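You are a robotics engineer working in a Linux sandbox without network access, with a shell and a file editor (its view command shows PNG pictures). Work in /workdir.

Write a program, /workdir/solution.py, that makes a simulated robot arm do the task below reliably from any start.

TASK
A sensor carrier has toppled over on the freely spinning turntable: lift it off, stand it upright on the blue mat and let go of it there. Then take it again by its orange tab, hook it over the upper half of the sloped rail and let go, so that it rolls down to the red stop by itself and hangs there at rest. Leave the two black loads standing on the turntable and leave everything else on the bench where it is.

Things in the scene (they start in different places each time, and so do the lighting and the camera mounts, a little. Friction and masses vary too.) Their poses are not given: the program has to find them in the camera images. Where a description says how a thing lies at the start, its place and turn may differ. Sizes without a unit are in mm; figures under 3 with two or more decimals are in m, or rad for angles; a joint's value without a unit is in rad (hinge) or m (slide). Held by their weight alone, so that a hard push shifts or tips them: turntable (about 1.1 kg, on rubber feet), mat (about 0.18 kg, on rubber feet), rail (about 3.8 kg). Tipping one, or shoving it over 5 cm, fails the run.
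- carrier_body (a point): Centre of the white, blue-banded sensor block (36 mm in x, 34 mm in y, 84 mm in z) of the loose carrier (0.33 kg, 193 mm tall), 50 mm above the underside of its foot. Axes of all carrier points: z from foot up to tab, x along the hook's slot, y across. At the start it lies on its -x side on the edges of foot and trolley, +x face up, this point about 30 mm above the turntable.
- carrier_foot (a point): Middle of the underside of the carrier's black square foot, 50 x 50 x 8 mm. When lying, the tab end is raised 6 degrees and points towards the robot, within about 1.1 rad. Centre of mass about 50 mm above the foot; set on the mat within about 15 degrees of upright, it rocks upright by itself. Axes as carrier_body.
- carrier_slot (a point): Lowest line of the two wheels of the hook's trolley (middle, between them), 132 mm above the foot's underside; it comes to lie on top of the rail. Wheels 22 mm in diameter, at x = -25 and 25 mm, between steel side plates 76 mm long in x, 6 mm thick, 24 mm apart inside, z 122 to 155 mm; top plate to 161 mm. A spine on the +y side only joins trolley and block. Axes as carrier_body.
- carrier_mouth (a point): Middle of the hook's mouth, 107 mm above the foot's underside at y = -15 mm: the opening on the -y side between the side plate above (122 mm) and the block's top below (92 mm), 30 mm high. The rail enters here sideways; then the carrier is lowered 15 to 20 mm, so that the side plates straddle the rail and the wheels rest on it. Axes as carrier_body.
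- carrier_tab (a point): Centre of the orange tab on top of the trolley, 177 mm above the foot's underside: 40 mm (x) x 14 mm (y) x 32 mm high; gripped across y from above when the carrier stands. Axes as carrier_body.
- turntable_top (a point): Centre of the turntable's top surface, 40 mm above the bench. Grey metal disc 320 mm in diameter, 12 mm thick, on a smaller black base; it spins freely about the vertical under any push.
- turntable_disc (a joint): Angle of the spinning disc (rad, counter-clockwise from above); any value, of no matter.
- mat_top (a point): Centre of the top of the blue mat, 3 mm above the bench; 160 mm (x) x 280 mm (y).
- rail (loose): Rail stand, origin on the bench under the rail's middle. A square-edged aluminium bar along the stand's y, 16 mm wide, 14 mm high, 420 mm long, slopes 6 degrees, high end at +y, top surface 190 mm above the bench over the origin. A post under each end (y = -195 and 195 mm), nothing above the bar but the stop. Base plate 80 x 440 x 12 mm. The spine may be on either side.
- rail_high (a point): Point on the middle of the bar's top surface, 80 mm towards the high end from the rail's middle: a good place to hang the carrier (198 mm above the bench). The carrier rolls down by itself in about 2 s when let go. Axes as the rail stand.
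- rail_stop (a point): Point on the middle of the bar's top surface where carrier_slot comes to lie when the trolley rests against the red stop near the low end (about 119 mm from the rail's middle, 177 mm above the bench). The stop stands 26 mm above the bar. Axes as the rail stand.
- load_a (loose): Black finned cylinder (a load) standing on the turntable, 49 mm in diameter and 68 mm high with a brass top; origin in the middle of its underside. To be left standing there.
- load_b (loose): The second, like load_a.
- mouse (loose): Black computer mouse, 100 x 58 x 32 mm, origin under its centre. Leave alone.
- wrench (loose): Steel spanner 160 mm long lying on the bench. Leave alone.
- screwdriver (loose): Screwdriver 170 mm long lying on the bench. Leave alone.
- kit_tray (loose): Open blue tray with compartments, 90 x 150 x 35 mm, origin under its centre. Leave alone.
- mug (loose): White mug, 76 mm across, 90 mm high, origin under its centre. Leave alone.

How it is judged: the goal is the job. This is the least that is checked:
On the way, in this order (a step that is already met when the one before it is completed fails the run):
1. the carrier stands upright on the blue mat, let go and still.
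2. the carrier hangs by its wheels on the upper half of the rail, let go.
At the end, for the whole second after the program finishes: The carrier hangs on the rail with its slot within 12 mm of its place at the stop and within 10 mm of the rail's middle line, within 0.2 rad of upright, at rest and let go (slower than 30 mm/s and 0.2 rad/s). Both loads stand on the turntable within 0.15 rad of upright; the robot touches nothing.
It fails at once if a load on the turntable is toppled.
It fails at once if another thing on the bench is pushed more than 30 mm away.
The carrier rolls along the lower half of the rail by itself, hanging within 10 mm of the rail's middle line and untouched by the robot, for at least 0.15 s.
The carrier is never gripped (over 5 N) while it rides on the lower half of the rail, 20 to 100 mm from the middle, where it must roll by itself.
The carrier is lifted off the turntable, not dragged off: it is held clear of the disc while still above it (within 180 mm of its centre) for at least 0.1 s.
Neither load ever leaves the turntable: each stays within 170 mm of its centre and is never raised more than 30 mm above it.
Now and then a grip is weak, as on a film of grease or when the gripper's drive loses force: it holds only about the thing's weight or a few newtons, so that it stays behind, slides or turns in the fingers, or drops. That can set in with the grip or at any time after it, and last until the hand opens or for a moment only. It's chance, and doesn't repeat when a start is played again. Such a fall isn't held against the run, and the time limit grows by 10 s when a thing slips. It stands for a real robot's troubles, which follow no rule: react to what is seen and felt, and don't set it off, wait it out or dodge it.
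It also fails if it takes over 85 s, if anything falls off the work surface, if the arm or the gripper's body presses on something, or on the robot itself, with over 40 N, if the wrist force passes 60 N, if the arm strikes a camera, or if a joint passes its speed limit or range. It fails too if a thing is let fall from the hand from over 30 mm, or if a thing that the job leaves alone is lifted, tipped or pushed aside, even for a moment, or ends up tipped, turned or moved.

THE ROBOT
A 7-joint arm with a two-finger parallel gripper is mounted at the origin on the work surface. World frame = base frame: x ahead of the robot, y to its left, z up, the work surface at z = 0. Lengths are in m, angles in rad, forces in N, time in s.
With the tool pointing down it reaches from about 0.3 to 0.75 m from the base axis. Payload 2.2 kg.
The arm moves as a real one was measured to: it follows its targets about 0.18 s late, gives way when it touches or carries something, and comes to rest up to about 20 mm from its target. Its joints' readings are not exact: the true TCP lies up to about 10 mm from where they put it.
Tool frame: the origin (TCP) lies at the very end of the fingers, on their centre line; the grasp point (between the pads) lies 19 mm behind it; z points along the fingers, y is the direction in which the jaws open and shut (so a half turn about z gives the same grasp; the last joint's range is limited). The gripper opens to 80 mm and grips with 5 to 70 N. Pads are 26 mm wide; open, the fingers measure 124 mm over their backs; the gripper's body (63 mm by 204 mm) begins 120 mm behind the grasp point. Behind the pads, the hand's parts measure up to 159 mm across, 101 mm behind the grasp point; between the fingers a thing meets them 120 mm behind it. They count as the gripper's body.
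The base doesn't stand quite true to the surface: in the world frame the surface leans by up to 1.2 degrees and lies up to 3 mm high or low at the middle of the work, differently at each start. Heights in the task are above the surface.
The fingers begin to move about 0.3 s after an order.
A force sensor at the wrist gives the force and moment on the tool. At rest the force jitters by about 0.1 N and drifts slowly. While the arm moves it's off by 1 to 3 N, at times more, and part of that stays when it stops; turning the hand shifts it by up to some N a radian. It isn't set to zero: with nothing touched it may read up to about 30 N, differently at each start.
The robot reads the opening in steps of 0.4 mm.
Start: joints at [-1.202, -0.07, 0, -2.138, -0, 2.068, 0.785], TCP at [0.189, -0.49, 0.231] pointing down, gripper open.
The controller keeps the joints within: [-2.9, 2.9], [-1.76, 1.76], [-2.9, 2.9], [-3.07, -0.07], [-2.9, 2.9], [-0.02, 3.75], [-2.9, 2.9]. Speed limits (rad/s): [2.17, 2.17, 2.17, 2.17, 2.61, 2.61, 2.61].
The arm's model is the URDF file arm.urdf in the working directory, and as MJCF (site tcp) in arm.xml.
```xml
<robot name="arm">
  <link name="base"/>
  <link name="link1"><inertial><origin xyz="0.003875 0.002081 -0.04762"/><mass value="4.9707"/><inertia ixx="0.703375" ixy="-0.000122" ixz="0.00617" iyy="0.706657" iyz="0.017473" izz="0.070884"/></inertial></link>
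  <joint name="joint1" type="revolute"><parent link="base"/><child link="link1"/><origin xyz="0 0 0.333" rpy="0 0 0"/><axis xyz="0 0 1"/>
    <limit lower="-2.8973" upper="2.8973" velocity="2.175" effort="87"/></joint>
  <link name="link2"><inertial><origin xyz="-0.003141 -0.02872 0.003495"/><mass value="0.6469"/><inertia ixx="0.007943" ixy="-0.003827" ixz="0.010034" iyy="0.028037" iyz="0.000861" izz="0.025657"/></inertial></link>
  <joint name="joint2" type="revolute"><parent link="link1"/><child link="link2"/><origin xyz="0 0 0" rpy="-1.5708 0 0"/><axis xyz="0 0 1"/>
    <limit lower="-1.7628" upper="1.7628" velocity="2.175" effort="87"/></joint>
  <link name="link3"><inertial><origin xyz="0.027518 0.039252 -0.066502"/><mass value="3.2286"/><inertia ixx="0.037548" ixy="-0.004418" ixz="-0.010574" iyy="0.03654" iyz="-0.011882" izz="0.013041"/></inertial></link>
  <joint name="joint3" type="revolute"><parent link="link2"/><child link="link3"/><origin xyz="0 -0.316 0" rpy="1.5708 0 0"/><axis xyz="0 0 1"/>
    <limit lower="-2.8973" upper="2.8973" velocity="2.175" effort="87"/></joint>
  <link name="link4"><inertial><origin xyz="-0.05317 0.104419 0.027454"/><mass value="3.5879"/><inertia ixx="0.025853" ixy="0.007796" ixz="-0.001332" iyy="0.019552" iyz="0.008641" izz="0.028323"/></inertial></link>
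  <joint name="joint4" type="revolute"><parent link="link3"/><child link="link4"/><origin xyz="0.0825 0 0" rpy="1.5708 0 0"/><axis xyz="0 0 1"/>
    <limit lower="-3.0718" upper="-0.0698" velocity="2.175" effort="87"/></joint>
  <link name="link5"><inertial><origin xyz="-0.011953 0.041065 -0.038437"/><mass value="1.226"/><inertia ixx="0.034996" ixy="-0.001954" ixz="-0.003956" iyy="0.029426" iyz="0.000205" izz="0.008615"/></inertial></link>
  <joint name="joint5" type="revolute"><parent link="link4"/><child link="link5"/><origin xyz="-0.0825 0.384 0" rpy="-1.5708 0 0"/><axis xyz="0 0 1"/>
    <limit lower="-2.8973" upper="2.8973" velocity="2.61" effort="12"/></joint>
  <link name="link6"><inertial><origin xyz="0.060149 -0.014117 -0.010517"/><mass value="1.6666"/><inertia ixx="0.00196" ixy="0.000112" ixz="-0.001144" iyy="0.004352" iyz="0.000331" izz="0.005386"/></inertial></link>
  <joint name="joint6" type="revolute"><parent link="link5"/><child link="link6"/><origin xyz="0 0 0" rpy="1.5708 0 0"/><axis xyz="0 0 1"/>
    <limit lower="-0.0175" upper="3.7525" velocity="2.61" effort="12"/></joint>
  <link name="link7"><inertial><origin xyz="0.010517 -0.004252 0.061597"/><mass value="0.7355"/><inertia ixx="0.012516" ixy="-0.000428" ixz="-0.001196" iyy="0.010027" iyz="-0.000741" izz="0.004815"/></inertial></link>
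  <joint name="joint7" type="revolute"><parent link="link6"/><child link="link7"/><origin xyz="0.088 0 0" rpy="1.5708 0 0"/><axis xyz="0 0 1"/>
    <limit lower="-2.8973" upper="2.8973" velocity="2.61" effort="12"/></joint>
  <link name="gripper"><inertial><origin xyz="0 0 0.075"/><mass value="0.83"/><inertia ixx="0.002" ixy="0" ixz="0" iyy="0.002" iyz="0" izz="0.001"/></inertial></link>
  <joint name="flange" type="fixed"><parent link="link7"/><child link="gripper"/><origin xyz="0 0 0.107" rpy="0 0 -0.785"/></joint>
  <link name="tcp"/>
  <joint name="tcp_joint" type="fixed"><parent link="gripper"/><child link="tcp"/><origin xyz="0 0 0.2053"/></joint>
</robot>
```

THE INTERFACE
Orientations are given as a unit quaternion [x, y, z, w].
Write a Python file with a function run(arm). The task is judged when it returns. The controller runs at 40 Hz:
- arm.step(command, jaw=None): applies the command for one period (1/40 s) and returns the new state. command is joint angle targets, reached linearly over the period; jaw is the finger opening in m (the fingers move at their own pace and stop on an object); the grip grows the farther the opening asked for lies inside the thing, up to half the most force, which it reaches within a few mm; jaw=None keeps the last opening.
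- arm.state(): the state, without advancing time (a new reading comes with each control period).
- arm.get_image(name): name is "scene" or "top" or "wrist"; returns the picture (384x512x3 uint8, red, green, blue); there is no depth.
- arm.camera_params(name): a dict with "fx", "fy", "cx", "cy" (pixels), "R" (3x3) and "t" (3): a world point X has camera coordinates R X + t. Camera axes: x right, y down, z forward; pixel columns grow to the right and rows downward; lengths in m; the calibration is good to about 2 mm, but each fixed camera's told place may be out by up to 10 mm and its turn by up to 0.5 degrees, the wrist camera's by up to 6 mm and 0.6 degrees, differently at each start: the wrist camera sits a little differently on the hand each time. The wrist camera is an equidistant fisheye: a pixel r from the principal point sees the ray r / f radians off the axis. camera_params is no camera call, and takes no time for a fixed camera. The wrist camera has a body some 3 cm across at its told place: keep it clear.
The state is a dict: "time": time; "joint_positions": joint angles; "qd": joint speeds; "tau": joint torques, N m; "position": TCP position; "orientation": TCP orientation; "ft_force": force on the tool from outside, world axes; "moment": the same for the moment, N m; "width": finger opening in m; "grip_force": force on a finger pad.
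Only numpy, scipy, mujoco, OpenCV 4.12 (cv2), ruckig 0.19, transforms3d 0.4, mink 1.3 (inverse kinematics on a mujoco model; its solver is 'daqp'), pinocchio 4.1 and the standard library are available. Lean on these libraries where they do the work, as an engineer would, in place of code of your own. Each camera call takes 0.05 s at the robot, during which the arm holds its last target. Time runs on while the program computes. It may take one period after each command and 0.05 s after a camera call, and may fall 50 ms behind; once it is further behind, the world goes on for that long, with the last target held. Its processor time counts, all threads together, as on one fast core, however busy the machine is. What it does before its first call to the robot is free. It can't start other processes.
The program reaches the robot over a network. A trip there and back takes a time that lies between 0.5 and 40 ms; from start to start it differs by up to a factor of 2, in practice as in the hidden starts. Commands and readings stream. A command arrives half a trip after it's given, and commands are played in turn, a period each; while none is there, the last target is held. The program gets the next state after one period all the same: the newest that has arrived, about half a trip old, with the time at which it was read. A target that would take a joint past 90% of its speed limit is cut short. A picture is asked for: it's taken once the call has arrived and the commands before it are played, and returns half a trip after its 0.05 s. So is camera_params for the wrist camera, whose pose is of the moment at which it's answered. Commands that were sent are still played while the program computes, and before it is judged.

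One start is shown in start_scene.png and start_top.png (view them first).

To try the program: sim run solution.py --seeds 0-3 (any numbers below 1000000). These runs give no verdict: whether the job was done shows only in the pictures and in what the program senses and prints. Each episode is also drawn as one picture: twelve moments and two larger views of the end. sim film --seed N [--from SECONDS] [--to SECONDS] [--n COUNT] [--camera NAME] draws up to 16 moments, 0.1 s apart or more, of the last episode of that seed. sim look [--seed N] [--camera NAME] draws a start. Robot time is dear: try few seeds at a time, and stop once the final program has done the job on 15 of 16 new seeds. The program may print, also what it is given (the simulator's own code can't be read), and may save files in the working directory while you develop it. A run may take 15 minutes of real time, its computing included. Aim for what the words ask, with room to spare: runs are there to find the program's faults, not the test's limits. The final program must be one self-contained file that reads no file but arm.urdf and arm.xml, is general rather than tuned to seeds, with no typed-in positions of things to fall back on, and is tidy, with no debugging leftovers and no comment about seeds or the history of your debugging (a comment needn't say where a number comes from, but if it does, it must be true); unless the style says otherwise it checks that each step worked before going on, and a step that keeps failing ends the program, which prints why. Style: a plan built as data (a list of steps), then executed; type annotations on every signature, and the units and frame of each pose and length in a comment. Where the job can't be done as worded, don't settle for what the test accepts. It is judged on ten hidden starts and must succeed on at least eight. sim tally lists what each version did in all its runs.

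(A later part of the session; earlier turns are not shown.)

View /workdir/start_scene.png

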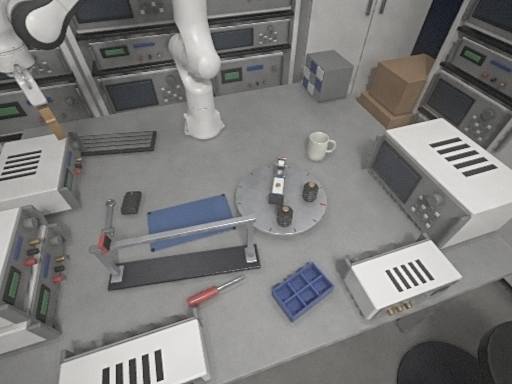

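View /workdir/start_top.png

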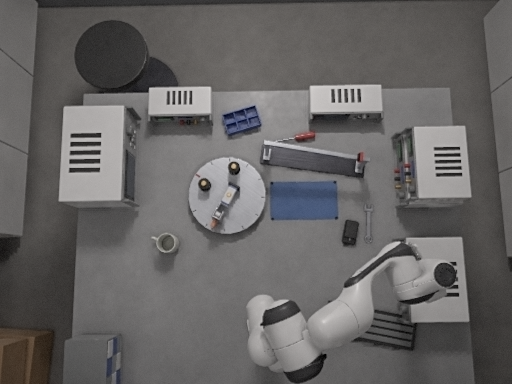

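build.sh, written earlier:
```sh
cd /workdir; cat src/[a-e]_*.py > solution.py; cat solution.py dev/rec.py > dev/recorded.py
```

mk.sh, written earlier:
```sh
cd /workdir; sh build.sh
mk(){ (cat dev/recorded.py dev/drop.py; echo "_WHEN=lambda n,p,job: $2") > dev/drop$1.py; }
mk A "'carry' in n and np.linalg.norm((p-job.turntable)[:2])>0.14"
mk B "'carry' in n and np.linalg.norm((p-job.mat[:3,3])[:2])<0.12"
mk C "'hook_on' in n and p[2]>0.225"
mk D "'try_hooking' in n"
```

```bash
cd /workdir && sh build.sh && wc -l src/* && cat src/e_job.py
```

```bash
cd /workdir && cat src/a_head.py src/b_vision.py
```

```bash
cd /workdir && cat src/c_find.py
```

```bash
cd /workdir && cat src/d_motion.py; cat dev/rec.py dev/mk.sh; sim tally
```

```text
  225 src/a_head.py
  281 src/b_vision.py
  169 src/c_find.py
  286 src/d_motion.py
  626 src/e_job.py
 1587 total
# ------------------------------------------------------------------------------------ skills

UP = np.array([0, 0, 1.0])
GOOD_FIT = 0.22      # least quality of a fit that is believed
MARGIN = 0.015       # m kept from everything on free moves
STANDOFF = 0.075     # m behind a grasp, along the fingers, where the approach begins
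HOVER = 0.030        # m above its place, where lowering the carrier begins
CONTACT = 4.0        # N of resistance that count as a touch
SNAG = 2.5           # N sideways on the bar: well below what would rock the rail stand
FIRM_GRIP = 15.0     # N on a pad
HOOK_AT = 0.080      # m up the bar from its middle
ENTRY_LIFT = 0.018   # m from the bar up to the wheels, with the bar in the middle of the mouth
FAR_GAP = 0.115      # m sideways from the bar's middle to the carrier's, for the first look
NEAR_GAP = 0.040     # m, the same for the second look and before entering


@dataclass(frozen=True)
class Grasp:
    tool: Array      # pose of the tool in the carrier's frame
    width: float     # m across the part that is gripped
    opening: float   # m between the fingers on the way in
    by_tab: bool = False


@dataclass
class Job:
    """The robot and what it has found out, in the world frame unless noted."""
    robot: Robot
    turntable: Array | None = None   # m, centre of its top
    loads: Sequence[Array] = ()      # m, middles of their undersides
    mat: Array | None = None         # pose
    rail: Array | None = None        # pose
    carrier: Array | None = None     # pose, as last known while it was loose
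    held: Array | None = None        # the carrier's pose in the tool frame, while it is gripped
    tab_seen: Array | None = None    # that pose as it first looked, if it is gripped by the tab
    berth: Array | None = None       # tool pose at which the gripped carrier would rest safely
    hint: Array | None = None        # m: where to begin a search for the carrier
    facing_known: bool = False       # carrier is not the half turn about its z of the true pose
    has_stood: bool = False          # the carrier has stood on the mat by itself

    def obstacles(self, swell: float = 0.0) -> list[Array]:
        """Convex solids (m) of the rail stand, turntable, loads (grown by swell, m) and bench."""
        load = cylinder(1000 * (LOAD_RADIUS + swell), (0, 1000 * (LOAD_HEIGHT + swell)))
        return [*(apply(self.rail, corners) for corners in RAIL.solids),
                cylinder(1000 * TURNTABLE_RADIUS, (-1000 * TURNTABLE_HEIGHT, 0), 24) + self.turntable,
                *(load + place for place in self.loads),
                box((-1000, 1000), (-1000, 1000), (-50, 0))]

    def slot_on_bar(self, carrier: Array) -> Array:
        """Where a carrier pose has its slot: m across, along and above the middle of the bar."""
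        return apply(inverse(self.rail @ BAR) @ carrier, SLOT)

    def hangs(self) -> bool:
        across, _, above = self.slot_on_bar(self.carrier)
        return self.held is None and bool(np.hypot(across, above) < 0.02)

    def upright(self) -> bool:
        return lean(self.carrier) < 0.2

    def on_mat(self) -> bool:
        x, y, _ = apply(inverse(self.mat), self.carrier[:3, 3])
        return bool(abs(x) < 0.06 and abs(y) < 0.12)


def believed(fit: Fit, name: str) -> Array:
    """The fit's pose, if it is good enough."""
    if fit.quality < GOOD_FIT:
        raise StepFailed(f"the {name} is not to be seen (fit quality {fit.quality:.2f})")
    return fit.pose


def backed_off(tool: Array, distance: float = STANDOFF) -> Array:
    """A tool pose drawn back along the fingers by a distance (m)."""
    return tool @ pose((0, 0, -distance))


def travel(job: Job, tool: Array, joints: Array | None = None) -> None:
    """Take the tool to a pose, by the shortest of some routes that keeps clear of everything."""
    robot, kinematics = job.robot, job.robot.kinematics
    joints = kinematics.solve_freely(tool, robot.target) if joints is None else joints
    if joints is None:
        raise StepFailed("a pose is out of the arm's reach")
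    obstacles = job.obstacles(swell=0.012)
    if job.held is None and job.carrier is not None:
        obstacles += [apply(job.carrier, corners) for corners in CARRIER.solids]
    room = Clearance(obstacles, max(robot.state["width"], robot.jaw or 0), job.held)

    def exits(start: Array) -> list[Array]:
        """No way at all, and the clear straight ways up, or up and back along the fingers."""
        origin, needed = kinematics.tool(start), min(0.007, room.along(start[None]) - 0.004)
        ends = [nudged(backed_off(origin, back), rise * UP) for back, rise in
                ((0, 0.04), (0, 0.08), (0.05, 0.08), (0, 0.14), (0.05, 0.16), (0, 0.2))]
        paths = [kinematics.line(start, end) for end in ends]
        return [start[None]] + [p for p in paths if p is not None and room.along(p) >= needed]

    def roomy(paths: Sequence[Array]) -> list[Array]:
        return [path for path in paths if room.along(path[-1:]) >= MARGIN]

    def cost(route: tuple[Array, Array, float]) -> float:
        return sum(len(path) + 3 * (len(path) > 1) for path in route[:2]) + 40 * route[2]

    routes = itertools.product(roomy(exits(robot.target)), roomy(exits(joints)), (0, 0.04, 0.1))
    for leave, arrive, arch in sorted(routes, key=cost):
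        across = kinematics.sweep(leave[-1], arrive[-1], arch)
        if room.along(across) >= MARGIN:
            for leg in (leave, across, arrive[::-1]):
                if len(leg) > 1:
                    robot.follow(leg, tool_speed=0.45)
            return
    raise StepFailed("there is no clear way to the next pose")


def look_at(job: Job, place: Array, distance: float, slant: bool = True) -> View:
    """A wrist view of a place (m) from a distance (m) off the fingertips.

    The hand points down or, with slant, leans outwards the more the farther away the place is.
    """
    outwards, radius = unit(place * (1, 1, 0)), np.linalg.norm(place[:2])
    tilt = np.clip(1.6 * (radius - 0.45), 0, 0.45) if slant else 0.0
    aim = frame(outwards * np.clip(radius, 0.38, 0.8 if slant else 0.66) + place * UP,
                np.cos(tilt) * outwards + np.sin(tilt) * UP, np.sin(tilt) * outwards - np.cos(tilt) * UP)
    travel(job, aim @ pose((-0.04, 0, -distance)))
    return job.robot.look()


def clearest(view: View, carrier: Array) -> Shape:
    """The part of the carrier to fit in a view: seen down its z axis, only its top shows well."""
    sight = unit(apply(inverse(carrier), view.camera[:3, 3]) - TAB)
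    return CARRIER_TOP if sight[2] > 0.85 and lean(carrier) < 0.3 else CARRIER


def measure_loose(job: Job, view: View, spread: Spread) -> Fit:
    """Fit the loose carrier near its known pose; one that stands is taken to stand square."""
    guess = job.carrier
    if job.upright() and not job.hangs():
        turn = Rotation.align_vectors([job.mat[:3, 2]], [guess[:3, 2]])[0].as_rotvec()
        guess = pinned(nudged(guess, (0, 0, 0), turn), SLOT, apply(guess, SLOT))
    shape = clearest(view, guess)
    return track([view], shape, guess, FROM_ABOVE if shape is CARRIER_TOP else spread)


def await_rest(job: Job, find: Callable[[View], Fit], patience: float) -> None:
    """Watch the carrier until it has kept still over three looks, for up to patience (s)."""
    robot, deadline = job.robot, job.robot.state["time"] + patience
    seen: deque[Array] = deque(maxlen=3)
    while robot.state["time"] < deadline:
        view = robot.look()
        fit = fit_edges([view], clearest(view, job.carrier), job.carrier, JUST_SEEN)
        if fit.quality < 1.5 * GOOD_FIT:
            fit = preferred(fit, find(view))
        if fit.quality < GOOD_FIT:
            seen.clear()
            continue
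        job.carrier = fit.pose
        seen.append(view.project(apply(fit.pose, [SLOT, TAB])))
        if len(seen) == seen.maxlen and np.ptp(seen, axis=0).max() < 1.0:  # px
            return
    raise StepFailed("the carrier was not seen to come to rest")


def find_facing(job: Job) -> None:
    """Look at the standing carrier from one end of its slot, to see on which side the spine is."""
    robot, cos, sin = job.robot, np.cos(0.65), np.sin(0.65)
    tools = [job.carrier @ frame((0, 0, 0.09), np.array([side * cos, 0, -sin]),
                                 np.array([-side * sin, 0, -cos])) @ pose((-0.02, 0, -0.15))
             for side in (1, -1)]
    middle = (job.mat[:3, 3] + job.turntable) / 2
    tools = [tool for tool in tools if robot.kinematics.solve_freely(tool, robot.target) is not None]
    if not tools:
        raise StepFailed("the camera cannot get a side view of the carrier")
    travel(job, min(tools, key=lambda tool: np.linalg.norm(tool[:3, 3] - middle)))
    view = robot.look()
    job.carrier = right_way_round(view, believed(measure_loose(job, view, AT_REST), "carrier"))
    job.facing_known = True


def tab_grasps() -> list[Grasp]:
    """From above, the fingertips 2 mm short of the top plate; camera to either side."""
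    return [Grasp(frame((0, 0, PLATE_TOP + 0.002), np.array([side, 0, 0]), -UP), 0.014, 0.05, True)
            for side in (1, -1)]


def body_grasps(carrier: Array, leans: Vector) -> list[Grasp]:
    """Across the block of the lying carrier, leaning in from the tab end by leans (degrees).

    A lean lets the hand stay above the bench both while the carrier lies and while it stands.
    Grasps with the camera over the foot, where it sees best, come first.
    """
    axis = int(np.argmax(np.abs(carrier[2, :2])))
    top = np.eye(3)[axis] * np.sign(carrier[2, axis])
    height = apply(carrier, BODY)[2] - apply(carrier, np.vstack(CARRIER.solids))[:, 2].min()
    grasps = []
    for side, angle in itertools.product((1, -1), np.radians(leans)):
        cos, sin = np.cos(angle), np.sin(angle)
        along = -(top * cos + UP * sin)
        above = max(0.002, 0.008 + 0.019 * cos + 0.013 * abs(sin) - height)  # fingertips 8 mm clear
        tip = BODY - 0.003 * UP + above * top - GRASP_POINT[2] * along
        grasps.append(Grasp(frame(tip, side * (top * sin - UP * cos), along),
                            (0.034, 0.038)[axis], 0.06))
    return grasps


def reachable(job: Job, grasps: Sequence[Grasp]) -> Iterator[tuple[Grasp, Array]]:
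    """Those grasps that the hand can get at, roomy ones first, with the joints at the standoff."""
    kinematics, cramped = job.robot.kinematics, []
    for grasp in grasps:
        tool = job.carrier @ grasp.tool
        joints = kinematics.solve_freely(backed_off(tool), job.robot.target)
        path = None if joints is None else kinematics.line(joints, tool)
        if path is None:
            continue
        for opening in (grasp.opening, grasp.width + 0.014):
            gap = Clearance(job.obstacles(), opening, None).along(path)
            if gap > 0.005:
                yield replace(grasp, opening=opening), joints
                break
        else:
            if gap > -0.002:
                cramped.append((replace(grasp, opening=opening), joints))
    yield from cramped


def plan_berth(job: Job, held: Array, rests: Sequence[Array], near: Array) -> tuple[Array, Array] | None:
    """The handiest way to bring the held carrier (tool frame) to one of rests on the mat.

    Rests are poses on the plane z = 0. Returns the tool's pose there and the joints above it.
    """
    kinematics, room = job.robot.kinematics, Clearance(job.obstacles()[:-1], 0.07, held)
    bare = Clearance(job.obstacles(), 0.07, None)
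    away = unit((job.mat - job.rail)[:3, 3] @ job.mat[:3, 0] * job.mat[:3, 0])
    middle = 0.45 * (job.mat[:3, 3] + job.turntable)  # the wrist is to stay over known ground
    options = []
    for rest in rests:
        centre = apply(rest, (0, 0, 0.08)) * (1, 1, 0)
        tool = nudged(rest, job.mat[:3, 3] + 0.02 * away - centre) @ inverse(held)
        joints = kinematics.solve_freely(nudged(tool, HOVER * UP), near)
        down = None if joints is None else kinematics.line(joints, tool)
        if down is None or kinematics.line(down[-1], backed_off(tool)) is None:
            continue
        if (gap := room.along(down)) > MARGIN and bare.along(down) > 0.002:
            astray = np.linalg.norm((backed_off(tool, 0.3)[:3, 3] - middle)[:2])
            options.append((kinematics.effort(near, joints) + 6 * astray - 15 * gap, tool, joints))
    return min(options, key=lambda option: option[0])[1:] if options else None


def grasp_for(job: Job, grasps: Sequence[Grasp], rests: Sequence[Array]) -> tuple[Grasp, Array] | None:
    """The first reachable grasp (with its standoff joints) that can bring it to one of rests."""
    return next((option for option in reachable(job, grasps)
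                 if plan_berth(job, inverse(option[0].tool), rests, option[1])), None)


def standing_grasp(job: Job) -> tuple[Grasp, Array] | None:
    """A grasp (with its standoff joints) from which the carrier can be stood on the mat."""
    grasps = tab_grasps() if job.upright() else body_grasps(job.carrier, (40, 33, 26))
    return grasp_for(job, grasps, headings(8))


def take(job: Job, grasp: Grasp, joints: Array, height: float) -> None:
    """Measure the carrier from close by, grip it, and raise it by a height (m)."""
    robot = job.robot
    robot.jaw = grasp.opening
    travel(job, backed_off(job.carrier @ grasp.tool), joints)
    job.carrier = believed(measure_loose(job, robot.look(), AT_REST), "carrier")
    robot.move(backed_off(job.carrier @ grasp.tool, 0.042))
    job.carrier = believed(measure_loose(job, robot.look(), JUST_SEEN), "carrier")
    job.held, job.tab_seen = inverse(grasp.tool), None  # from here on, the hand must back off
    if grasp.by_tab:
        feel_top_plate(job, grasp)
    robot.move(job.carrier @ grasp.tool, speed=0.08)
    robot.settle(tolerance=0.0015)
    job.held, job.berth = centred(inverse(robot.tool) @ job.carrier), robot.tool
    width = robot.set_jaws(0.0)
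    if abs(width - grasp.width) > 0.006:
        raise StepFailed(f"the fingers closed to {1000 * width:.0f} mm")
    if robot.state["grip_force"] < FIRM_GRIP:
        raise StepFailed(f"the grip is weak ({robot.state['grip_force']:.0f} N)")
    robot.gripped = width
    if grasp.by_tab:
        spread = Spread((0.003, 0.0003, 0.003), (0.003, 0.005, 0.003), TAB)
        job.tab_seen = track([robot.look().rebased(robot.tool)], CARRIER_ENDS, job.held, spread).pose
    robot.shift(height * UP, speed=0.12)
    require_firm_hold(job, robot.look())


def feel_top_plate(job: Job, grasp: Grasp) -> None:
    """Touch the top plate beside the tab: seen from above, the carrier's height is uncertain."""
    robot, tool = job.robot, job.carrier @ grasp.tool
    robot.jaw = 0.028
    if (robot.touch(backed_off(tool, 0.008), speed=0.07, threshold=CONTACT)
            or not robot.touch(backed_off(tool, -0.014), speed=0.02, threshold=CONTACT - 1)):
        raise StepFailed("the fingertips did not find the top plate")
    height = apply(inverse(job.carrier), robot.tool[:3, 3])[2]
    job.carrier = job.carrier @ pose((0, 0, height - PLATE_TOP))


def centred(held: Array) -> Array:
    """The carrier's pose in the tool frame once the jaws have squared and centred it."""
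    pivot = apply(inverse(held), GRASP_POINT)
    across = held[:3, :3] @ np.round(held[1, :3])
    turn = Rotation.align_vectors([(0, 1, 0)], [across])[0].as_rotvec()
    square = pinned(nudged(held, (0, 0, 0), turn), pivot, GRASP_POINT)
    return nudged(square, (0, -square[1, 3], 0))


def block_has_moved(job: Job, view: View) -> bool:
    """Measure anew how the block sits in the fingers (view: tool frame); True if it has slipped."""
    before, pivot = job.held, apply(inverse(job.held), GRASP_POINT)
    fit = Fit(before, 0.0)
    for slide, turn in ((0.002, 0.02), (0.008, 0.12), (0.012, 0.5)):  # m, rad
        spread = Spread((slide, 0.0005, slide), (0.008, turn, 0.008), pivot)
        fit = preferred(fit, track([view], CARRIER, before, spread))
        if fit.quality > 2 * GOOD_FIT:
            break
    job.held = believed(fit, "carrier in the hand")
    return bool(np.linalg.norm(apply(job.held, pivot) - GRASP_POINT) > 0.006
                or np.linalg.norm(offset(before, job.held)[3:]) > 0.2)


def tab_has_moved(job: Job, view: View) -> bool:
    """Whether the tab has slid down since it was gripped (view: tool frame); it may sag a little."""
    spread = Spread((0.001, 0.0003, 0.006), (0.003, 0.08, 0.003), TAB)
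    fit = preferred(fit_edges([view], CARRIER_ENDS, job.tab_seen, spread, reaches=(3, 2, 2)),
                    track([view], CARRIER_ENDS, job.tab_seen, spread))
    slide = apply(believed(fit, "carrier in the hand"), TAB) - apply(job.tab_seen, TAB)
    return bool(slide[2] > 0.004)


def has_moved(job: Job, view: View) -> bool:
    """Whether a wrist view shows that the carrier has slipped in the fingers."""
    check = block_has_moved if job.tab_seen is None else tab_has_moved
    return check(job, view.rebased(job.robot.tool))


def require_firm_hold(job: Job, view: View) -> None:
    if has_moved(job, view):
        raise StepFailed("the carrier has moved in the fingers")
    if job.robot.state["grip_force"] < FIRM_GRIP:
        raise StepFailed("the grip has gone weak")


def carry(job: Job, rests: Sequence[Array]) -> None:
    """Bring the held carrier to just above the mat, turned as in one of rests (see plan_berth)."""
    for _ in range(2):
        plan = plan_berth(job, job.held, rests, job.robot.target)
        if plan is None:
            raise StepFailed("the carrier cannot be brought to the mat")
        berth, joints = plan
        travel(job, nudged(berth, HOVER * UP), joints)
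        job.berth, job.carrier = berth, berth @ job.held
        if not has_moved(job, job.robot.look()):
            job.berth = job.carrier @ inverse(job.held)
            return
    raise StepFailed("the carrier keeps moving in the fingers")


def lower(job: Job) -> None:
    """Lower the held carrier into its berth, until the surface bears it."""
    robot = job.robot
    for _ in range(2):  # a touch well above the berth is tried again before it is believed
        robot.settle()
        robot.touch(nudged(job.berth, -0.015 * UP), speed=0.03, threshold=CONTACT)
        if (robot.tool - job.berth)[2, 3] < 0.010:
            break


def let_go(job: Job) -> None:
    """Open the fingers and draw them back."""
    robot = job.robot
    if robot.gripped is not None:
        job.carrier = robot.tool @ job.held
    job.hint, job.held = apply(robot.tool @ job.held, BODY), None
    robot.set_jaws(0.06)
    robot.move(backed_off(robot.kinematics.tool(robot.target)))


def hooking_tool(job: Job, gap: float, lift: float) -> Array:
    """Tool pose with the wheels a lift (m) above the bar, and a gap (m) short of it sideways.

    The hand leans with the bar, and no more if the carrier has sagged back towards the vertical.
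    """
    goal = hanging(job.rail, HOOK_AT) @ pose((0, gap, lift))
    hand = frame((0, 0, 0), np.sign(job.held[0, 0]) * goal[:3, 0], -goal[:3, 2])
    return pinned(hand, apply(job.held, SLOT), apply(goal, SLOT))


def look_past_carrier(job: Job) -> View:
    """Check the hold, and return the wrist view with the held carrier masked out."""
    view = job.robot.look()
    require_firm_hold(job, view)
    hidden = (~view.usable).astype(np.uint8)
    cover(hidden, view.project(apply(job.robot.tool @ job.held, CARRIER.edge_points)))
    return replace(view, usable=hidden == 0)


def measure_bar(job: Job) -> None:
    """Close in on the bar from the far gap; the parallax between the two looks gives its height."""
    spread = Spread((0.007, 0.007, 0.012), (0.01, 0.008, 0.012), apply(BAR, (0, HOOK_AT, 0)))
    far = look_past_carrier(job)
    job.robot.move(hooking_tool(job, NEAR_GAP, ENTRY_LIFT))
    job.rail = believed(track([far, look_past_carrier(job)], RAIL_BAR, job.rail, spread), "bar")


def try_hooking(job: Job, lift: float) -> bool:
    """Enter at a lift (m, see hooking_tool) and lower; True if the wheels then rest on the bar."""
    robot = job.robot
    robot.move(hooking_tool(job, NEAR_GAP - 0.004, lift))
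    robot.settle()
    if robot.touch(hooking_tool(job, 0, lift), speed=0.025, threshold=SNAG):
        return False
    robot.settle(tolerance=0.001)
    landed = robot.touch(hooking_tool(job, 0, -0.012), speed=0.025, threshold=CONTACT)
    return landed and bool(job.slot_on_bar(robot.tool @ job.held)[2] < 0.006)  # else on a side plate


# ------------------------------------------------------------------------------------- steps

def survey(job: Job) -> None:
    """Find the fixtures from above, calibrate the wrist camera, and measure them with it."""
    robot = job.robot
    top = robot.look_from_top()
    turntable = find_turntable(top)
    mat, rail = believed(find_mat(top), "mat"), believed(find_rail(top), "rail")
    job.turntable, job.mat, job.rail = turntable, mat, rail
    robot.shift(0.06 * UP, speed=0.45)
    view = look_at(job, (mat[:3, 3] + rail[:3, 3]) / 2, 0.33, slant=False)
    robot.mount = calibrate_mount(view.rebased(robot.tool), robot.state["width"]) @ robot.mount
    view = robot.look()
    job.mat = believed(find_mat(view), "mat")
    error = (job.mat - mat)[:3, 3]  # of the top camera
    job.turntable = turntable + error * (1, 1, 0)
    level = Rotation.align_vectors([job.mat[:3, 2]], [rail[:3, 2]])[0].as_rotvec()
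    job.rail = believed(track([view], RAIL, nudged(rail, error, level), LEVELLED), "rail")
    job.hint = job.turntable


def locate(job: Job) -> None:
    """Find the loose carrier: where it was last left, or else round the hint, or farther off."""
    def find(view: View) -> Fit:
        return preferred(find_carrier(view, job.turntable), find_hanging(view, job.rail))

    robot = job.robot
    if job.carrier is not None:
        fit = measure_loose(job, robot.look(), AT_REST)
        if fit.quality > 2 * GOOD_FIT:
            job.carrier = fit.pose
            await_rest(job, find, patience=10)
            return
    robot.jaw, job.carrier = 0.08, None
    hint = job.hint * (1, 1, 0) + 0.04 * UP
    looks = ((hint, 0.26, True), (hint, 0.34, False), (job.mat[:3, 3], 0.36, True),
             (job.turntable, 0.32, False), (job.rail[:3, 3] + 0.1 * UP, 0.25, True))
    for place, distance, slant in looks:
        fit = find(look_at(job, place, distance, slant))
        if fit.quality > 1.5 * GOOD_FIT:
            break
    job.carrier = believed(fit, "carrier")
    await_rest(job, find, patience=10)
    job.facing_known = abs(job.carrier[2, 0]) > 0.8  # with an x face up, the boss tells
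    if len(loads := find_loads(robot.look(), job.turntable)) >= len(job.loads):
        job.loads = loads


def turn_round(job: Job) -> None:
    """Lay a carrier that lies the wrong way round onto the mat, tab towards the robot."""
    rest = max(resting_poses(), key=lambda rest: rest[2, :3] @ job.carrier[2, :3])
    rests = [turn @ rest for turn in headings(16) if (turn @ rest)[:3, 2] @ unit(job.mat[:3, 3]) < -0.5]
    option = grasp_for(job, body_grasps(job.carrier, (0, 15, -15, -30)), rests)
    if option is None:
        raise StepFailed("the hand cannot get at the carrier")
    take(job, *option, height=0.04)
    carry(job, rests)
    lower(job)
    let_go(job)


def pick_up(job: Job) -> None:
    option = standing_grasp(job)
    if option is None:
        raise StepFailed("the hand cannot get at the carrier")
    take(job, *option, height=0.04)


def stand_on_mat(job: Job) -> None:
    """Turn the carrier upright, set it down, let go, and see that it stands."""
    carry(job, headings(12))
    lower(job)
    let_go(job)
    job.carrier = believed(track([job.robot.look()], CARRIER, job.carrier, JUST_SEEN), "carrier")
    if not (job.upright() and job.on_mat()):
        raise StepFailed("the carrier does not stand on the mat")
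    job.has_stood = True


def take_tab(job: Job) -> None:
    """Grip the standing carrier's tab, the way round that needs the least turning, and lift it."""
    robot, options = job.robot, []
    job.has_stood = True
    if not job.facing_known:
        find_facing(job)
    for grasp, joints in reachable(job, tab_grasps()):
        hooked = robot.kinematics.solve_freely(hanging(job.rail, HOOK_AT) @ grasp.tool, joints)
        if hooked is not None:
            effort = robot.kinematics.effort(robot.target, joints) + robot.kinematics.effort(joints, hooked)
            options.append((effort, grasp, joints))
    if not options:
        raise StepFailed("the hand cannot get at the tab")
    take(job, *min(options, key=lambda option: option[0])[1:], height=HOVER)


def hook_on(job: Job) -> None:
    """Bring the mouth over the bar and lower the wheels onto it, higher or lower if it snags."""
    robot = job.robot
    travel(job, hooking_tool(job, FAR_GAP, ENTRY_LIFT))
    measure_bar(job)
    for lift in ENTRY_LIFT + np.array([0, -0.005, 0.005]):
        if try_hooking(job, lift):
            return
        across = abs(job.slot_on_bar(robot.tool @ job.held)[0])
        robot.move(hooking_tool(job, across, lift), speed=0.06)
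        robot.move(hooking_tool(job, NEAR_GAP, lift), speed=0.06)
        require_firm_hold(job, robot.look())
    job.facing_known = False
    raise StepFailed("the hook does not go over the bar")


def watch_it_roll(job: Job) -> None:
    """See the carrier come to rest at the stop."""
    job.robot.jaw = 0.08
    job.carrier = hanging(job.rail, STOP_AT)
    view = look_at(job, apply(job.carrier, (0, 0, 0.11)), 0.2)
    job.rail = believed(track([view], RAIL, job.rail, LEVELLED), "rail")
    job.carrier = find_hanging(view, job.rail).pose
    await_rest(job, lambda view: find_hanging(view, job.rail), patience=8)
    short = job.slot_on_bar(job.carrier)[1] - STOP_AT
    if not (job.hangs() and job.upright()) or abs(short) > 0.012:
        raise StepFailed(f"the carrier does not hang at the stop ({1000 * short:.0f} mm short)")
    job.robot.wait(1.5)  # for any sway too small to be seen


def free_the_hand(job: Job) -> None:
    """After a failure: put down what is still held, and open the hand."""
    robot = job.robot
    if robot.gripped is not None:
        try:
            if np.linalg.norm((robot.tool - job.berth)[:3, 3]) > 2 * HOVER:
                travel(job, nudged(job.berth, HOVER * UP))
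            lower(job)
        except StepFailed as failure:
            print(f"while putting the carrier down: {failure}")
            if robot.gripped is not None:
                raise
    if job.held is not None:
        let_go(job)


# -------------------------------------------------------------------------------------- plan

@dataclass(frozen=True)
class Step:
    name: str
    action: Callable[[Job], None]     # raises StepFailed unless it has worked
    needed: Callable[[Job], bool]


def unsurveyed(job: Job) -> bool:
    return job.hint is None


def always(job: Job) -> bool:
    return True


def must_be_stood(job: Job) -> bool:
    return not (job.hangs() or job.upright() and (job.has_stood or job.on_mat()))


def lies_awkwardly(job: Job) -> bool:
    return must_be_stood(job) and not job.upright() and standing_grasp(job) is None


def in_hand(job: Job) -> bool:
    return job.held is not None


def off_the_rail(job: Job) -> bool:
    return not job.hangs()


PLAN = [
    Step("survey the bench", survey, unsurveyed),
    Step("find the carrier", locate, always),
    Step("turn it round", turn_round, lies_awkwardly),
    Step("pick it up", pick_up, must_be_stood),
    Step("stand it on the mat", stand_on_mat, in_hand),
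    Step("take it by the tab", take_tab, off_the_rail),
    Step("hook it over the rail", hook_on, in_hand),
    Step("let it go", let_go, in_hand),
    Step("watch it roll to the stop", watch_it_roll, always),
]
MOST_FAILURES = 4  # of any one step


def execute(plan: Sequence[Step], job: Job) -> None:
    """Do the steps that are needed; after a failure, free the hand and go through them again."""
    failures: Counter[str] = Counter()
    while True:
        try:
            for step in plan:
                if step.needed(job):
                    step.action(job)
                    print(f"{job.robot.state['time']:5.1f} s  done: {step.name}")
            return
        except StepFailed as failure:
            print(f"{job.robot.state['time']:5.1f} s  FAILED: {step.name}: {failure}")
            failures[step.name] += 1
            free_the_hand(job)
            if failures[step.name] >= MOST_FAILURES:
                raise StepFailed(f"'{step.name}' keeps failing: {failure}") from failure


def run(arm: Any) -> None:
    kinematics = Kinematics()
    try:
        execute(PLAN, Job(Robot(arm, kinematics)))
    except StepFailed as failure:
        print(f"giving up: {failure}")
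```

```text
"""Stand a toppled sensor carrier on the mat, then hang it on the sloped rail.

Units are m, rad, N and s unless a comment says otherwise. A pose is a 4x4 matrix that takes
points from a thing's own frame into the world (robot base) frame, or into the frame named in
its comment. Things' own frames are those of the task; the carrier's origin is the middle of the
underside of its foot. The tool frame has z along the fingers, y along the jaws' travel, and the
wrist camera on its +x side.
"""
import copy
import itertools
from collections import Counter, deque
from dataclasses import dataclass, replace
from typing import Any, Callable, Iterator, Sequence

import cv2
import mink
import mujoco
import numpy as np
import ruckig
from scipy.interpolate import CubicSpline
from scipy.optimize import least_squares
from scipy.spatial import ConvexHull
from scipy.spatial.transform import Rotation

cv2.setNumThreads(1)
Array = np.ndarray
Vector = Sequence[float] | Array


class StepFailed(Exception):
    """A step did not do what it should; the message says why."""


# ---------------------------------------------------------------------------------- geometry

def pose(position: Vector = (0, 0, 0), turn: Vector = (0, 0, 0)) -> Array:
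    """Pose from a position (m) and a rotation vector (rad), both in the parent frame."""
    result = np.eye(4)
    result[:3, :3] = Rotation.from_rotvec(turn).as_matrix()
    result[:3, 3] = position
    return result


def frame(position: Vector, x_axis: Array, z_axis: Array) -> Array:
    """Pose from a position (m) and two perpendicular unit axes, all in the parent frame."""
    result = pose(position)
    result[:3, :3] = np.column_stack([x_axis, np.cross(z_axis, x_axis), z_axis])
    return result


def apply(frame: Array, points: Vector) -> Array:
    """Points (m) of a frame, expressed in that frame's parent."""
    return np.asarray(points) @ frame[:3, :3].T + frame[:3, 3]


def inverse(frame: Array) -> Array:
    return np.linalg.inv(frame)


def nudged(frame: Array, shift: Vector, turn: Vector = (0, 0, 0)) -> Array:
    """A pose shifted (m) and turned about its own origin (rad), both in the parent's axes."""
    result = pose(frame[:3, 3] + shift, turn)
    result[:3, :3] = result[:3, :3] @ frame[:3, :3]
    return result


def offset(start: Array, end: Array) -> Array:
    """Shift (m) and turn (rad), in the parent's axes, that nudge one pose onto another."""
    turn = Rotation.from_matrix(end[:3, :3] @ start[:3, :3].T).as_rotvec()
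    return np.r_[end[:3, 3] - start[:3, 3], turn]


def lean(frame: Array) -> float:
    """Angle (rad) between a frame's z axis and the vertical."""
    return float(np.arccos(np.clip(frame[2, 2], -1, 1)))


def unit(vectors: Array) -> Array:
    return vectors / np.maximum(np.linalg.norm(vectors, axis=-1, keepdims=True), 1e-12)


def box(x: Vector, y: Vector, z: Vector) -> Array:
    """Corners (m) of a box given by its limits along each axis in mm."""
    return np.array(list(itertools.product(x, y, z))) / 1000


def cylinder(radius: float, z: Vector, sides: int = 12) -> Array:
    """Corners (m) of a prism round the z axis; radius and limits in mm."""
    angles = np.linspace(0, 2 * np.pi, sides, endpoint=False)
    return np.array([(radius * np.cos(a), radius * np.sin(a), h) for a in angles for h in z]) / 1000


# ------------------------------------------------------------------------------ shape models

BLUE, WARM, BLACK, LIGHT, METAL, BACKGROUND = range(6)  # WARM: red, orange, brass or brown


class Shape:
    """A thing made of coloured convex solids, sampled along its edges and over its faces.

    Corners, samples and their spacing are in m, in the thing's own frame.
    """
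    FACE_SAMPLES = 60  # per solid

    def __init__(self, solids: Sequence[tuple[int, Array]], spacing: float) -> None:
        self.solids = [corners for _, corners in solids]
        self.colours = np.array([colour for colour, _ in solids] + [BACKGROUND])
        hulls = [ConvexHull(corners) for corners in self.solids]
        planes = [np.unique(hull.equations.round(6), axis=0) for hull in hulls]
        self.planes = np.stack([np.resize(p, (max(map(len, planes)), 4)) for p in planes])

        edges = [(point, tangent, index) for index, hull in enumerate(hulls)
                 for point, tangent in self._sample_edges(hull, spacing)]
        points, tangents, owners = map(np.array, zip(*edges))
        bare = self.distance(points) > -2e-4
        self.edge_points, self.edge_tangents = points[bare], tangents[bare]
        self.edge_owners = owners[bare]

        faces = [(point, normal, index) for index, hull in enumerate(hulls)
                 for point, normal in self._sample_faces(hull) if self.colours[index] != METAL]
        points, normals, owners = map(np.array, zip(*faces))
        bare = self.distance(points + 1e-4 * normals) > 0
        self.face_points, self.face_normals = points[bare], normals[bare]
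        self.face_owners = owners[bare]
        self.face_areas = np.array([hull.area / self.FACE_SAMPLES for hull in hulls])[owners[bare]]

    @staticmethod
    def _sample_edges(hull: ConvexHull, spacing: float) -> Iterator[tuple[Array, Array]]:
        for face, neighbours in enumerate(hull.neighbors):
            for other in neighbours[neighbours > face]:
                if hull.equations[face, :3] @ hull.equations[other, :3] < 0.999:
                    a, b = hull.points[np.intersect1d(hull.simplices[face], hull.simplices[other])]
                    length = np.linalg.norm(b - a)
                    count = round(max(1, length / spacing, min(length, 0.04) / 0.004))
                    for share in (np.arange(count) + 0.5) / count:
                        yield a + share * (b - a), unit(b - a)

    @staticmethod
    def _sample_faces(hull: ConvexHull) -> Iterator[tuple[Array, Array]]:
        random = np.random.default_rng(0)
        triangles = hull.points[hull.simplices]
        areas = np.linalg.norm(np.cross(triangles[:, 1] - triangles[:, 0],
                                        triangles[:, 2] - triangles[:, 0]), axis=1)
        for face in random.choice(len(areas), Shape.FACE_SAMPLES, p=areas / areas.sum()):
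            yield random.dirichlet([2, 2, 2]) @ triangles[face], hull.equations[face, :3]

    def with_edges(self, kept: Array) -> "Shape":
        """The same thing with only some of its edge samples."""
        part = copy.copy(self)
        part.edge_points, part.edge_tangents = self.edge_points[kept], self.edge_tangents[kept]
        part.edge_owners = self.edge_owners[kept]
        return part

    def distance(self, points: Array) -> Array:
        """Lower bound on each point's distance (m) from the thing; negative inside it."""
        heights = self.planes[..., :3] @ points.T + self.planes[..., 3:]
        return heights.max(axis=1).min(axis=0)

    def cast(self, eye: Array, points: Array) -> tuple[Array, Array]:
        """First solid (-1: none) on the ray from eye to each point, and at what share of it."""
        heights = (self.planes[..., :3] @ eye + self.planes[..., 3])[..., None]
        rates = self.planes[..., :3] @ (points - eye).T + 1e-12
        shares = -heights / rates
        enter = np.where(rates < 0, shares, 0).max(axis=1)
        leave = np.where(rates > 0, shares, np.inf).min(axis=1)
        enter[enter > leave] = np.inf
        first = enter.min(axis=0)
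        return np.where(np.isfinite(first), enter.argmin(axis=0), -1), first


SLOPE = np.radians(6)                        # of the rail, and of the carrier lying on an x side
BAR = pose((0, 0, 0.190), (SLOPE, 0, 0))     # middle of the bar's top, in the rail stand's frame
STOP_AT = -0.119                             # along the bar: the slot, once at the stop
TURNTABLE_RADIUS, TURNTABLE_HEIGHT = 0.160, 0.040
MAT_HEIGHT = 0.003
LOAD_RADIUS, LOAD_HEIGHT = 0.0245, 0.068
BODY = np.array([0, 0, 0.050])               # carrier frame: centre of the block and of mass
SLOT = np.array([0, 0, 0.132])               # carrier frame: lowest line of the wheels
TAB = np.array([0, 0, 0.177])                # carrier frame: centre of the tab
PLATE_TOP = 0.161                            # carrier frame: height of the top plate's top

CARRIER = Shape([
    (BLACK, box((-25, 25), (-25, 25), (0, 8))),                               # foot
    (LIGHT, box((-18, 18), (-17, 17), (8, 92))),                              # block
    (BLUE, box((-18.4, 18.4), (-17.4, 17.4), (10, 18))),                      # bands
    (BLUE, box((-18.4, 18.4), (-17.4, 17.4), (82, 90))),
    (WARM, apply(pose(BODY, (0, np.pi / 2, 0)), cylinder(9, (17, 21), 8))),   # brass boss
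    (METAL, box((-28, 28), (11.5, 17), (88, 122))),                            # spine
    (METAL, box((-38, 38), (12, 18), (122, 155))),                            # side plates
    (METAL, box((-38, 38), (-18, -12), (122, 155))),
    (METAL, box((-38, 38), (-18, 18), (155, 161))),                           # top plate
    (WARM, box((-20, 20), (-7, 7), (161, 193))),                              # tab
    *[(METAL, apply(pose((x, 0, 0.143), (np.pi / 2, 0, 0)), cylinder(11, (-10, 10), 8)))
      for x in (-0.025, 0.025)],                                              # wheels
], spacing=0.0035)
CARRIER_LOPSIDED = CARRIER.with_edges(np.isin(CARRIER.edge_owners, (4, 5)))    # boss and spine
TOP_PARTS = Shape([(METAL, CARRIER.solids[8]), (WARM, CARRIER.solids[9])], spacing=0.0015)
CARRIER_TOP = TOP_PARTS.with_edges(          # the tops of top plate and tab: clear from above
    TOP_PARTS.edge_points[:, 2] > np.array([PLATE_TOP, 0.193])[TOP_PARTS.edge_owners] - 1e-4)
CARRIER_ENDS = CARRIER_TOP.with_edges(       # their short edges: clear with the tab in the fingers
    np.abs(CARRIER_TOP.edge_tangents[:, 1]) > 0.9)
RAIL = Shape([
    (BLACK, box((-40, 40), (-220, 220), (0, 12))),                            # base plate
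    (LIGHT, apply(BAR, box((-7.7, 7.7), (-210, 210), (-14, 0)))),                 # bar, less its bevel
    (WARM, apply(BAR, box((-18, 18), (-171, -159), (-2, 26)))),                # stop
    (BLACK, apply(BAR, box((-17, 17), (-159, -157), (-2, 25)))),               # its buffer
    (METAL, box((-6, 6), (189, 201), (12, 197))),                             # posts
    (METAL, box((-6, 6), (-201, -189), (12, 156))),
], spacing=0.008)
RAIL = RAIL.with_edges(                      # the bar's sides may be as dark as the plate behind
    (RAIL.edge_owners == 0)
    | (RAIL.edge_owners == 1) & (apply(inverse(BAR), RAIL.edge_points)[:, 2] > -1e-4))
RAIL_BAR = Shape([(LIGHT, RAIL.solids[1])], spacing=0.005)
RAIL_BAR = RAIL_BAR.with_edges(apply(inverse(BAR), RAIL_BAR.edge_points)[:, 2] > -1e-4)
MAT = Shape([(BLUE, box((-80, 80), (-140, 140), (-3, 0)))], spacing=0.008)


def finger_solids(opening: float) -> list[Array]:
    """Corners (m, tool frame) of the two wedge-shaped fingers at an opening (m)."""
    profile = ((0, 0), (1.5, 0), (9.5, 15), (15.4, 30), (29.2, 70), (36.6, 100), (39.6, 121),
               (0, 121))  # mm: outwards from the pad, and back from the tip
    return [np.array([(x, side * (500 * opening + out), -back) for x in (-13, 13)
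                      for out, back in profile]) / 1000 for side in (-1, 1)]


# ------------------------------------------------------------------------------------ vision

@dataclass(frozen=True)
class View:
    """A picture, prepared for fitting, and the camera that took it."""
    channels: Array      # per pixel: blueness, warmth, brightness, relative to the median grey
    likeness: Array      # per pixel, 0 to 1: how well it matches BLUE, WARM, BLACK and LIGHT
    usable: Array        # per pixel: False where the hand hides the scene
    focal: Array         # px
    centre: Array        # px
    fisheye: bool
    camera: Array        # pose of the camera in the view's frame (the world, until rebased)

    @staticmethod
    def of(image: Array, params: dict[str, Any], fisheye: bool) -> "View":
        rgb = image.astype(np.float32)
        coarse = rgb[::6, ::6].reshape(-1, 3)
        grey = coarse[(np.ptp(coarse, axis=1) < 0.25 * coarse.mean(axis=1))]
        rgb /= np.median(grey, axis=0)
        red, green, blue = rgb.transpose(2, 0, 1)
        channels = np.dstack([blue - (red + green) / 2, red - (green + blue) / 2,
                              0.3 * red + 0.55 * green + 0.15 * blue])
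        brightness = channels[..., 2]
        blueness, warmth = (channels[..., i] / (brightness + 0.1) for i in (0, 1))
        plain = np.clip(2 - channels[..., :2].max(axis=2) / 0.15, 0, 1)
        likeness = np.clip(np.dstack([(blueness - 0.1) / 0.2, (warmth - 0.1) / 0.2,
                                      plain * (0.92 - brightness) / 0.3,
                                      plain * (brightness - 0.55) / 0.45]), 0, 1)
        extrinsic = np.eye(4)
        extrinsic[:3, :3], extrinsic[:3, 3] = params["R"], params["t"]
        return View(channels, likeness, np.ones(image.shape[:2], bool),
                    np.array([params["fx"], params["fy"]]), np.array([params["cx"], params["cy"]]),
                    fisheye, inverse(extrinsic))

    def rebased(self, frame: Array) -> "View":
        """The same view, working in another frame."""
        return replace(self, camera=inverse(frame) @ self.camera)

    def lenient(self, slack: int) -> "View":
        """The same view with its colour patches grown by about slack (px)."""
        size = (2 * slack - 1,) * 2
        return replace(self, likeness=cv2.blur(cv2.dilate(self.likeness, np.ones(size)), size))

    def project(self, points: Array) -> Array:
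        """Pixels at which points (m, view's frame) appear."""
        local = (points - self.camera[:3, 3]) @ self.camera[:3, :3]
        if self.fisheye:
            radius = np.hypot(local[..., :1], local[..., 1:2]) + 1e-12
            scale = np.arctan2(radius, local[..., 2:]) / radius
        else:
            scale = 1 / np.maximum(local[..., 2:], 1e-6)
        return local[..., :2] * scale * self.focal + self.centre

    def backproject(self, pixels: Array, height: float) -> Array:
        """Points (m, view's frame) at a height (m) that appear at the pixels."""
        flat = (pixels - self.centre) / self.focal
        radius = np.linalg.norm(flat, axis=-1, keepdims=True) + 1e-12
        depth = radius / np.tan(radius) if self.fisheye else np.ones_like(radius)
        rays = np.concatenate([flat, depth], axis=-1) @ self.camera[:3, :3].T
        return self.camera[:3, 3] + rays * (height - self.camera[2, 3]) / rays[..., 2:]

    def sees(self, pixels: Array) -> Array:
        """Whether pixels lie inside the picture and clear of the hand."""
        limit = np.array(self.usable.shape[::-1]) - 4
        inside = np.clip(pixels, 3, limit)
        column, row = np.moveaxis(np.rint(inside).astype(int), -1, 0)
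        return (inside == pixels).all(axis=-1) & self.usable[row, column]

    def blobs(self, colour: int, least: int) -> list[Array]:
        """The pixels of each patch of a colour that has at least so many."""
        mask = (self.likeness[..., colour] > 0.6) & self.usable
        count, labels, stats, _ = cv2.connectedComponentsWithStats(mask.astype(np.uint8))
        return [np.argwhere(labels == i)[:, ::-1].astype(float)
                for i in range(1, count) if stats[i, cv2.CC_STAT_AREA] >= least]


def sample(image: Array, pixels: Array) -> Array:
    """Interpolated values of an image at a two-dimensional array of pixels."""
    return cv2.remap(image, pixels.astype(np.float32), None, cv2.INTER_LINEAR,
                     borderMode=cv2.BORDER_REPLICATE)


def colour_match(view: View, shape: Shape, poses: Array, occlusion: bool = False) -> Array:
    """For each pose (view's frame), 0 to 1: how well the picture has the shape's colours there."""
    turns = poses[:, :3, :3].transpose(0, 2, 1)
    pixels = view.project(shape.face_points @ turns + poses[:, None, :3, 3])
    eyes = np.einsum("nij,nj->ni", turns, view.camera[:3, 3] - poses[:, :3, 3])
    sights = eyes[:, None] - shape.face_points
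    facing = np.einsum("npi,pi->np", sights, shape.face_normals).clip(min=0)
    weights = facing * shape.face_areas * view.focal.prod() / np.linalg.norm(sights, axis=2) ** 3
    if occlusion:
        weights *= np.array([shape.cast(eye, shape.face_points)[1] > 0.999 for eye in eyes])
    likeness = sample(view.likeness, pixels)[:, np.arange(pixels.shape[1]),
                                             shape.colours[shape.face_owners]]
    seen = view.sees(pixels)
    likeness, weights = np.where(seen, likeness, 0), weights * np.where(seen, 1, 0.02)
    owned = np.eye(len(shape.solids))[shape.face_owners]
    shown, matched = weights @ owned, (weights * likeness) @ owned  # px^2 of each solid
    return (matched / (shown + 80)).sum(axis=1) / (0.1 + (shown / (shown + 80)).sum(axis=1))


@dataclass(frozen=True)
class Edges:
    """A shape's visible edge samples, and how much the picture looks like each edge near it."""
    points: Array      # m, shape's frame
    pixels: Array      # where the guessed pose puts them
    normals: Array     # of the edges, in the picture
    weights: Array     # how much each sample should count
    steps: Array       # px along the normals
    response: Array    # per sample and step; 1 for a typical edge of the right colours

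    def matches(self) -> tuple[Array, Array]:
        """The pixel found for each sample, near ones preferred, and its strength (0 to 1)."""
        steps, response = self.steps, self.response
        best = np.argmax(np.cbrt(response) * (1 - 0.4 * (steps / steps[-1]) ** 2), axis=1)
        peak = np.maximum(response[np.arange(len(best)), best], 1e-6)
        crest = (response - 0.6 * peak[:, None]).clip(min=0) * (np.abs(steps - steps[best, None]) < 1.6)
        shift = crest @ steps / (crest.sum(axis=1) + 1e-9)
        return self.pixels + shift[:, None] * self.normals, np.minimum(peak, 1)


def probe_edges(view: View, shape: Shape, guess: Array, reach: float) -> Edges:
    """Search the picture across a shape's edges, up to reach (px) either way."""
    steps = np.arange(-reach - 1, reach + 1.01, 0.25)
    local = view.rebased(guess)
    eye = local.camera[:3, 3]
    shown = local.sees(local.project(shape.edge_points))
    shown &= shape.cast(eye, shape.edge_points)[1] > 0.998
    points, tangents = shape.edge_points[shown], shape.edge_tangents[shown]
    if not len(points):
        return Edges(points, np.empty((0, 2)), np.empty((0, 2)), np.empty(0), steps[4:-4],
                     np.empty((0, len(steps) - 8)))
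    across = np.cross(tangents, unit(points - eye))
    weights, across = np.linalg.norm(across, axis=1), 0.001 * unit(across)
    ahead, behind = (shape.colours[shape.cast(eye, points + side * across)[0]] for side in (1, -1))
    weights *= np.where(np.minimum(ahead, behind) > BLACK, 0.6, np.where(ahead == behind, 0.3, 1))

    pixels = local.project(points)
    normals = unit(local.project(points + 0.001 * tangents) - pixels) @ np.array([[0, 1], [-1, 0]])
    normals *= np.sign(np.sum(normals * (local.project(points + across) - pixels), axis=1))[:, None]
    profiles = sample(view.channels, pixels[:, None] + steps[:, None] * normals[:, None])
    rises = profiles[:, 8:] - profiles[:, :-8]
    response = np.abs(rises[..., 2]) / 0.4
    for colour, channel, typical in ((BLACK, 2, -0.3), (WARM, 1, 0.12), (BLUE, 0, 0.12)):
        sign = (ahead == colour).astype(float) - (behind == colour)
        response[sign != 0] = (sign[:, None] * rises[..., channel] / typical)[sign != 0]
    return Edges(points, pixels, normals, weights, steps[4:-4], response)


@dataclass(frozen=True)
class Spread:
    """How far a guessed pose may be out, as standard deviations along the view frame's axes."""
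    shift: Vector                # m
    turn: Vector                 # rad
    pivot: Vector = (0, 0, 0)    # m, in the thing's own frame: the point it would turn about

    def move(self, guess: Array, amounts: Array) -> Array:
        """The guess moved by so many (..., 6) standard deviations."""
        turns = Rotation.from_rotvec(amounts[..., 3:] * self.turn).as_matrix() @ guess[:3, :3]
        poses = np.broadcast_to(guess, (*amounts.shape[:-1], 4, 4)).copy()
        poses[..., :3, :3] = turns
        poses[..., :3, 3] = (apply(guess, self.pivot) + amounts[..., :3] * self.shift
                             - turns @ self.pivot)
        return poses


@dataclass(frozen=True)
class Fit:
    pose: Array       # in the frame of the view it was fitted in
    quality: float    # 0 to 1: colour match times the share of the edges that was found
    change: Array | None = None  # from the guess, in standard deviations (see Spread.move)


def fit_edges(views: Sequence[View], shape: Shape, guess: Array, spread: Spread,
              start: Array | None = None, reaches: Vector = (6, 4, 3, 2, 2)) -> Fit:
    """Refine a guessed pose on the pictures' edges, optionally from a start (see Spread.move)."""
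    change, found = np.zeros(6) if start is None else start, 0.0
    for reach in reaches:
        probes = [probe_edges(view, shape, spread.move(guess, change), reach) for view in views]
        pixels, strength, normals, weights = map(np.concatenate, zip(
            *((*edges.matches(), edges.normals, edges.weights) for edges in probes)))
        if len(pixels) < 12:
            return Fit(guess, 0.0, np.zeros(6))

        def misses(amounts: Array) -> Array:
            moved = spread.move(guess, amounts)
            drawn = [view.project(apply(moved, edges.points)) for view, edges in zip(views, probes)]
            return np.sum((np.concatenate(drawn) - pixels) * normals, axis=1)

        def residuals(amounts: Array) -> Array:
            miss = misses(amounts)
            return np.r_[weights * strength * miss / np.sqrt(1.5 * reach + 14 * miss ** 2 / reach),
                         amounts]

        change = least_squares(residuals, change, method="lm", ftol=1e-3, max_nfev=40).x
        hits = np.minimum(2.5 * strength, 1) * np.exp(-misses(change) ** 2)
        found = float(np.average(hits, weights=weights))
    result = spread.move(guess, change)
    colours = colour_match(views[-1], shape, result[None], occlusion=True)[0]
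    return Fit(result, found * float(colours), change)


def preferred(likely: Fit, other: Fit) -> Fit:
    """The more likely of two fits, unless the other is clearly better."""
    return other if other.quality > 1.15 * likely.quality else likely


def scan_colours(view: View, shape: Shape, guess: Array, spread: Spread) -> Array:
    """The change to a guess (see Spread.move) at which the shape's colours match best."""
    random, centre = np.random.default_rng(0), np.zeros(6)
    for scale, slack in ((1.2, 3), (0.5, 2), (0.25, 1)):
        amounts = centre + scale * random.standard_normal((120, 6))
        scores = colour_match(view.lenient(slack), shape, spread.move(guess, amounts))
        centre = amounts[np.argsort(0.003 * np.sum(amounts ** 2, axis=1) - scores)[:4]].mean(axis=0)
    return centre


def scan_edges(views: Sequence[View], shape: Shape, guess: Array, spread: Spread,
               start: Array) -> Array:
    """The change to a guess, near start (see Spread.move), that lays most edges on edges at once.

    Unlike fit_edges, it is not led astray by a neighbouring edge.
    """
    reach, poses = 14, spread.move(guess, start + 0.1 * np.eye(7, 6))
    slopes, tables = [], []
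    for view in views:
        edges = probe_edges(view, shape, poses[6], reach)
        slopes.append([10 * np.sum((view.project(apply(moved, edges.points)) - edges.pixels)
                                   * edges.normals, axis=1) for moved in poses[:6]])
        tables.append(np.tanh(edges.response.clip(min=0)) * edges.weights[:, None])
    slopes, table = np.hstack(slopes), np.vstack(tables).astype(np.float32)
    if not len(table):
        return start
    random, best = np.random.default_rng(0), np.tile(start, (20, 1))
    rows = np.broadcast_to(np.arange(len(table)), (500, len(table)))
    for stride, blur in ((8, 1.5), (4, 1.0), (2.5, 0.7), (1.2, 0.4), (0.6, 0.2)):  # px
        scatter = np.linalg.inv(np.eye(6) + 3 * slopes @ slopes.T / (len(table) * stride ** 2))
        hops = random.multivariate_normal(np.zeros(6), scatter, 480)  # longest where they show least
        amounts = np.vstack([best, np.tile(best, (24, 1)) + hops])
        columns = 4 * (reach + (amounts - start) @ slopes)
        hits = sample(cv2.GaussianBlur(table, (31, 1), 4 * blur), np.dstack([columns, rows]))
        best = amounts[np.argsort(-hits.sum(axis=1) * plausibility(amounts))[:20]]
    return best[0]


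def plausibility(amounts: Array) -> Array:
    """Factor (0 to 1) that counts mildly against a large change to a guess (see Spread.move)."""
    return np.exp(-0.008 * np.sum(amounts ** 2, axis=-1))


def track(views: Sequence[View], shape: Shape, guess: Array, spread: Spread) -> Fit:
    """Fit a shape near a guess, from several starts so as not to settle on the wrong edges."""
    def merit(fit: Fit) -> float:
        return fit.quality * plausibility(fit.change)

    def rescanned(start: Array) -> Fit:
        start = scan_edges(views, shape, guess, spread, start)
        return fit_edges(views, shape, guess, spread, start, reaches=(3, 2, 2))

    plain = fit_edges(views, shape, guess, spread, scan_colours(views[-1], shape, guess, spread))
    return max(plain, rescanned(plain.change), rescanned(np.zeros(6)), key=merit)


def search(view: View, shape: Shape, guesses: Sequence[Array], spread: Spread, tries: int,
           slack: int) -> Fit:
    """Best fit from the few distinct guesses whose colours match best within slack (px)."""
    if not len(guesses):
        return Fit(np.eye(4), 0.0)
    poses, lenient = np.array(guesses), view.lenient(slack)
    scores = np.concatenate([colour_match(lenient, shape, part)
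                             for part in np.array_split(poses, 1 + len(poses) // 200)])
    fits = []
    for _ in range(min(tries, len(poses))):
        guess = poses[np.argmax(scores)]
        fits.append(fit_edges([view], shape, guess, spread, scan_colours(view, shape, guess, spread)))
        apart = np.abs(poses - guess)
        scores[(apart[:, :3, :3].max(axis=(1, 2)) < 0.2) & (apart[:, :3, 3].max(axis=1) < 0.04)] -= 1
    best = max(fits, key=lambda fit: fit.quality)
    return track([view], shape, best.pose, spread) if best.quality > 0.08 else best
```

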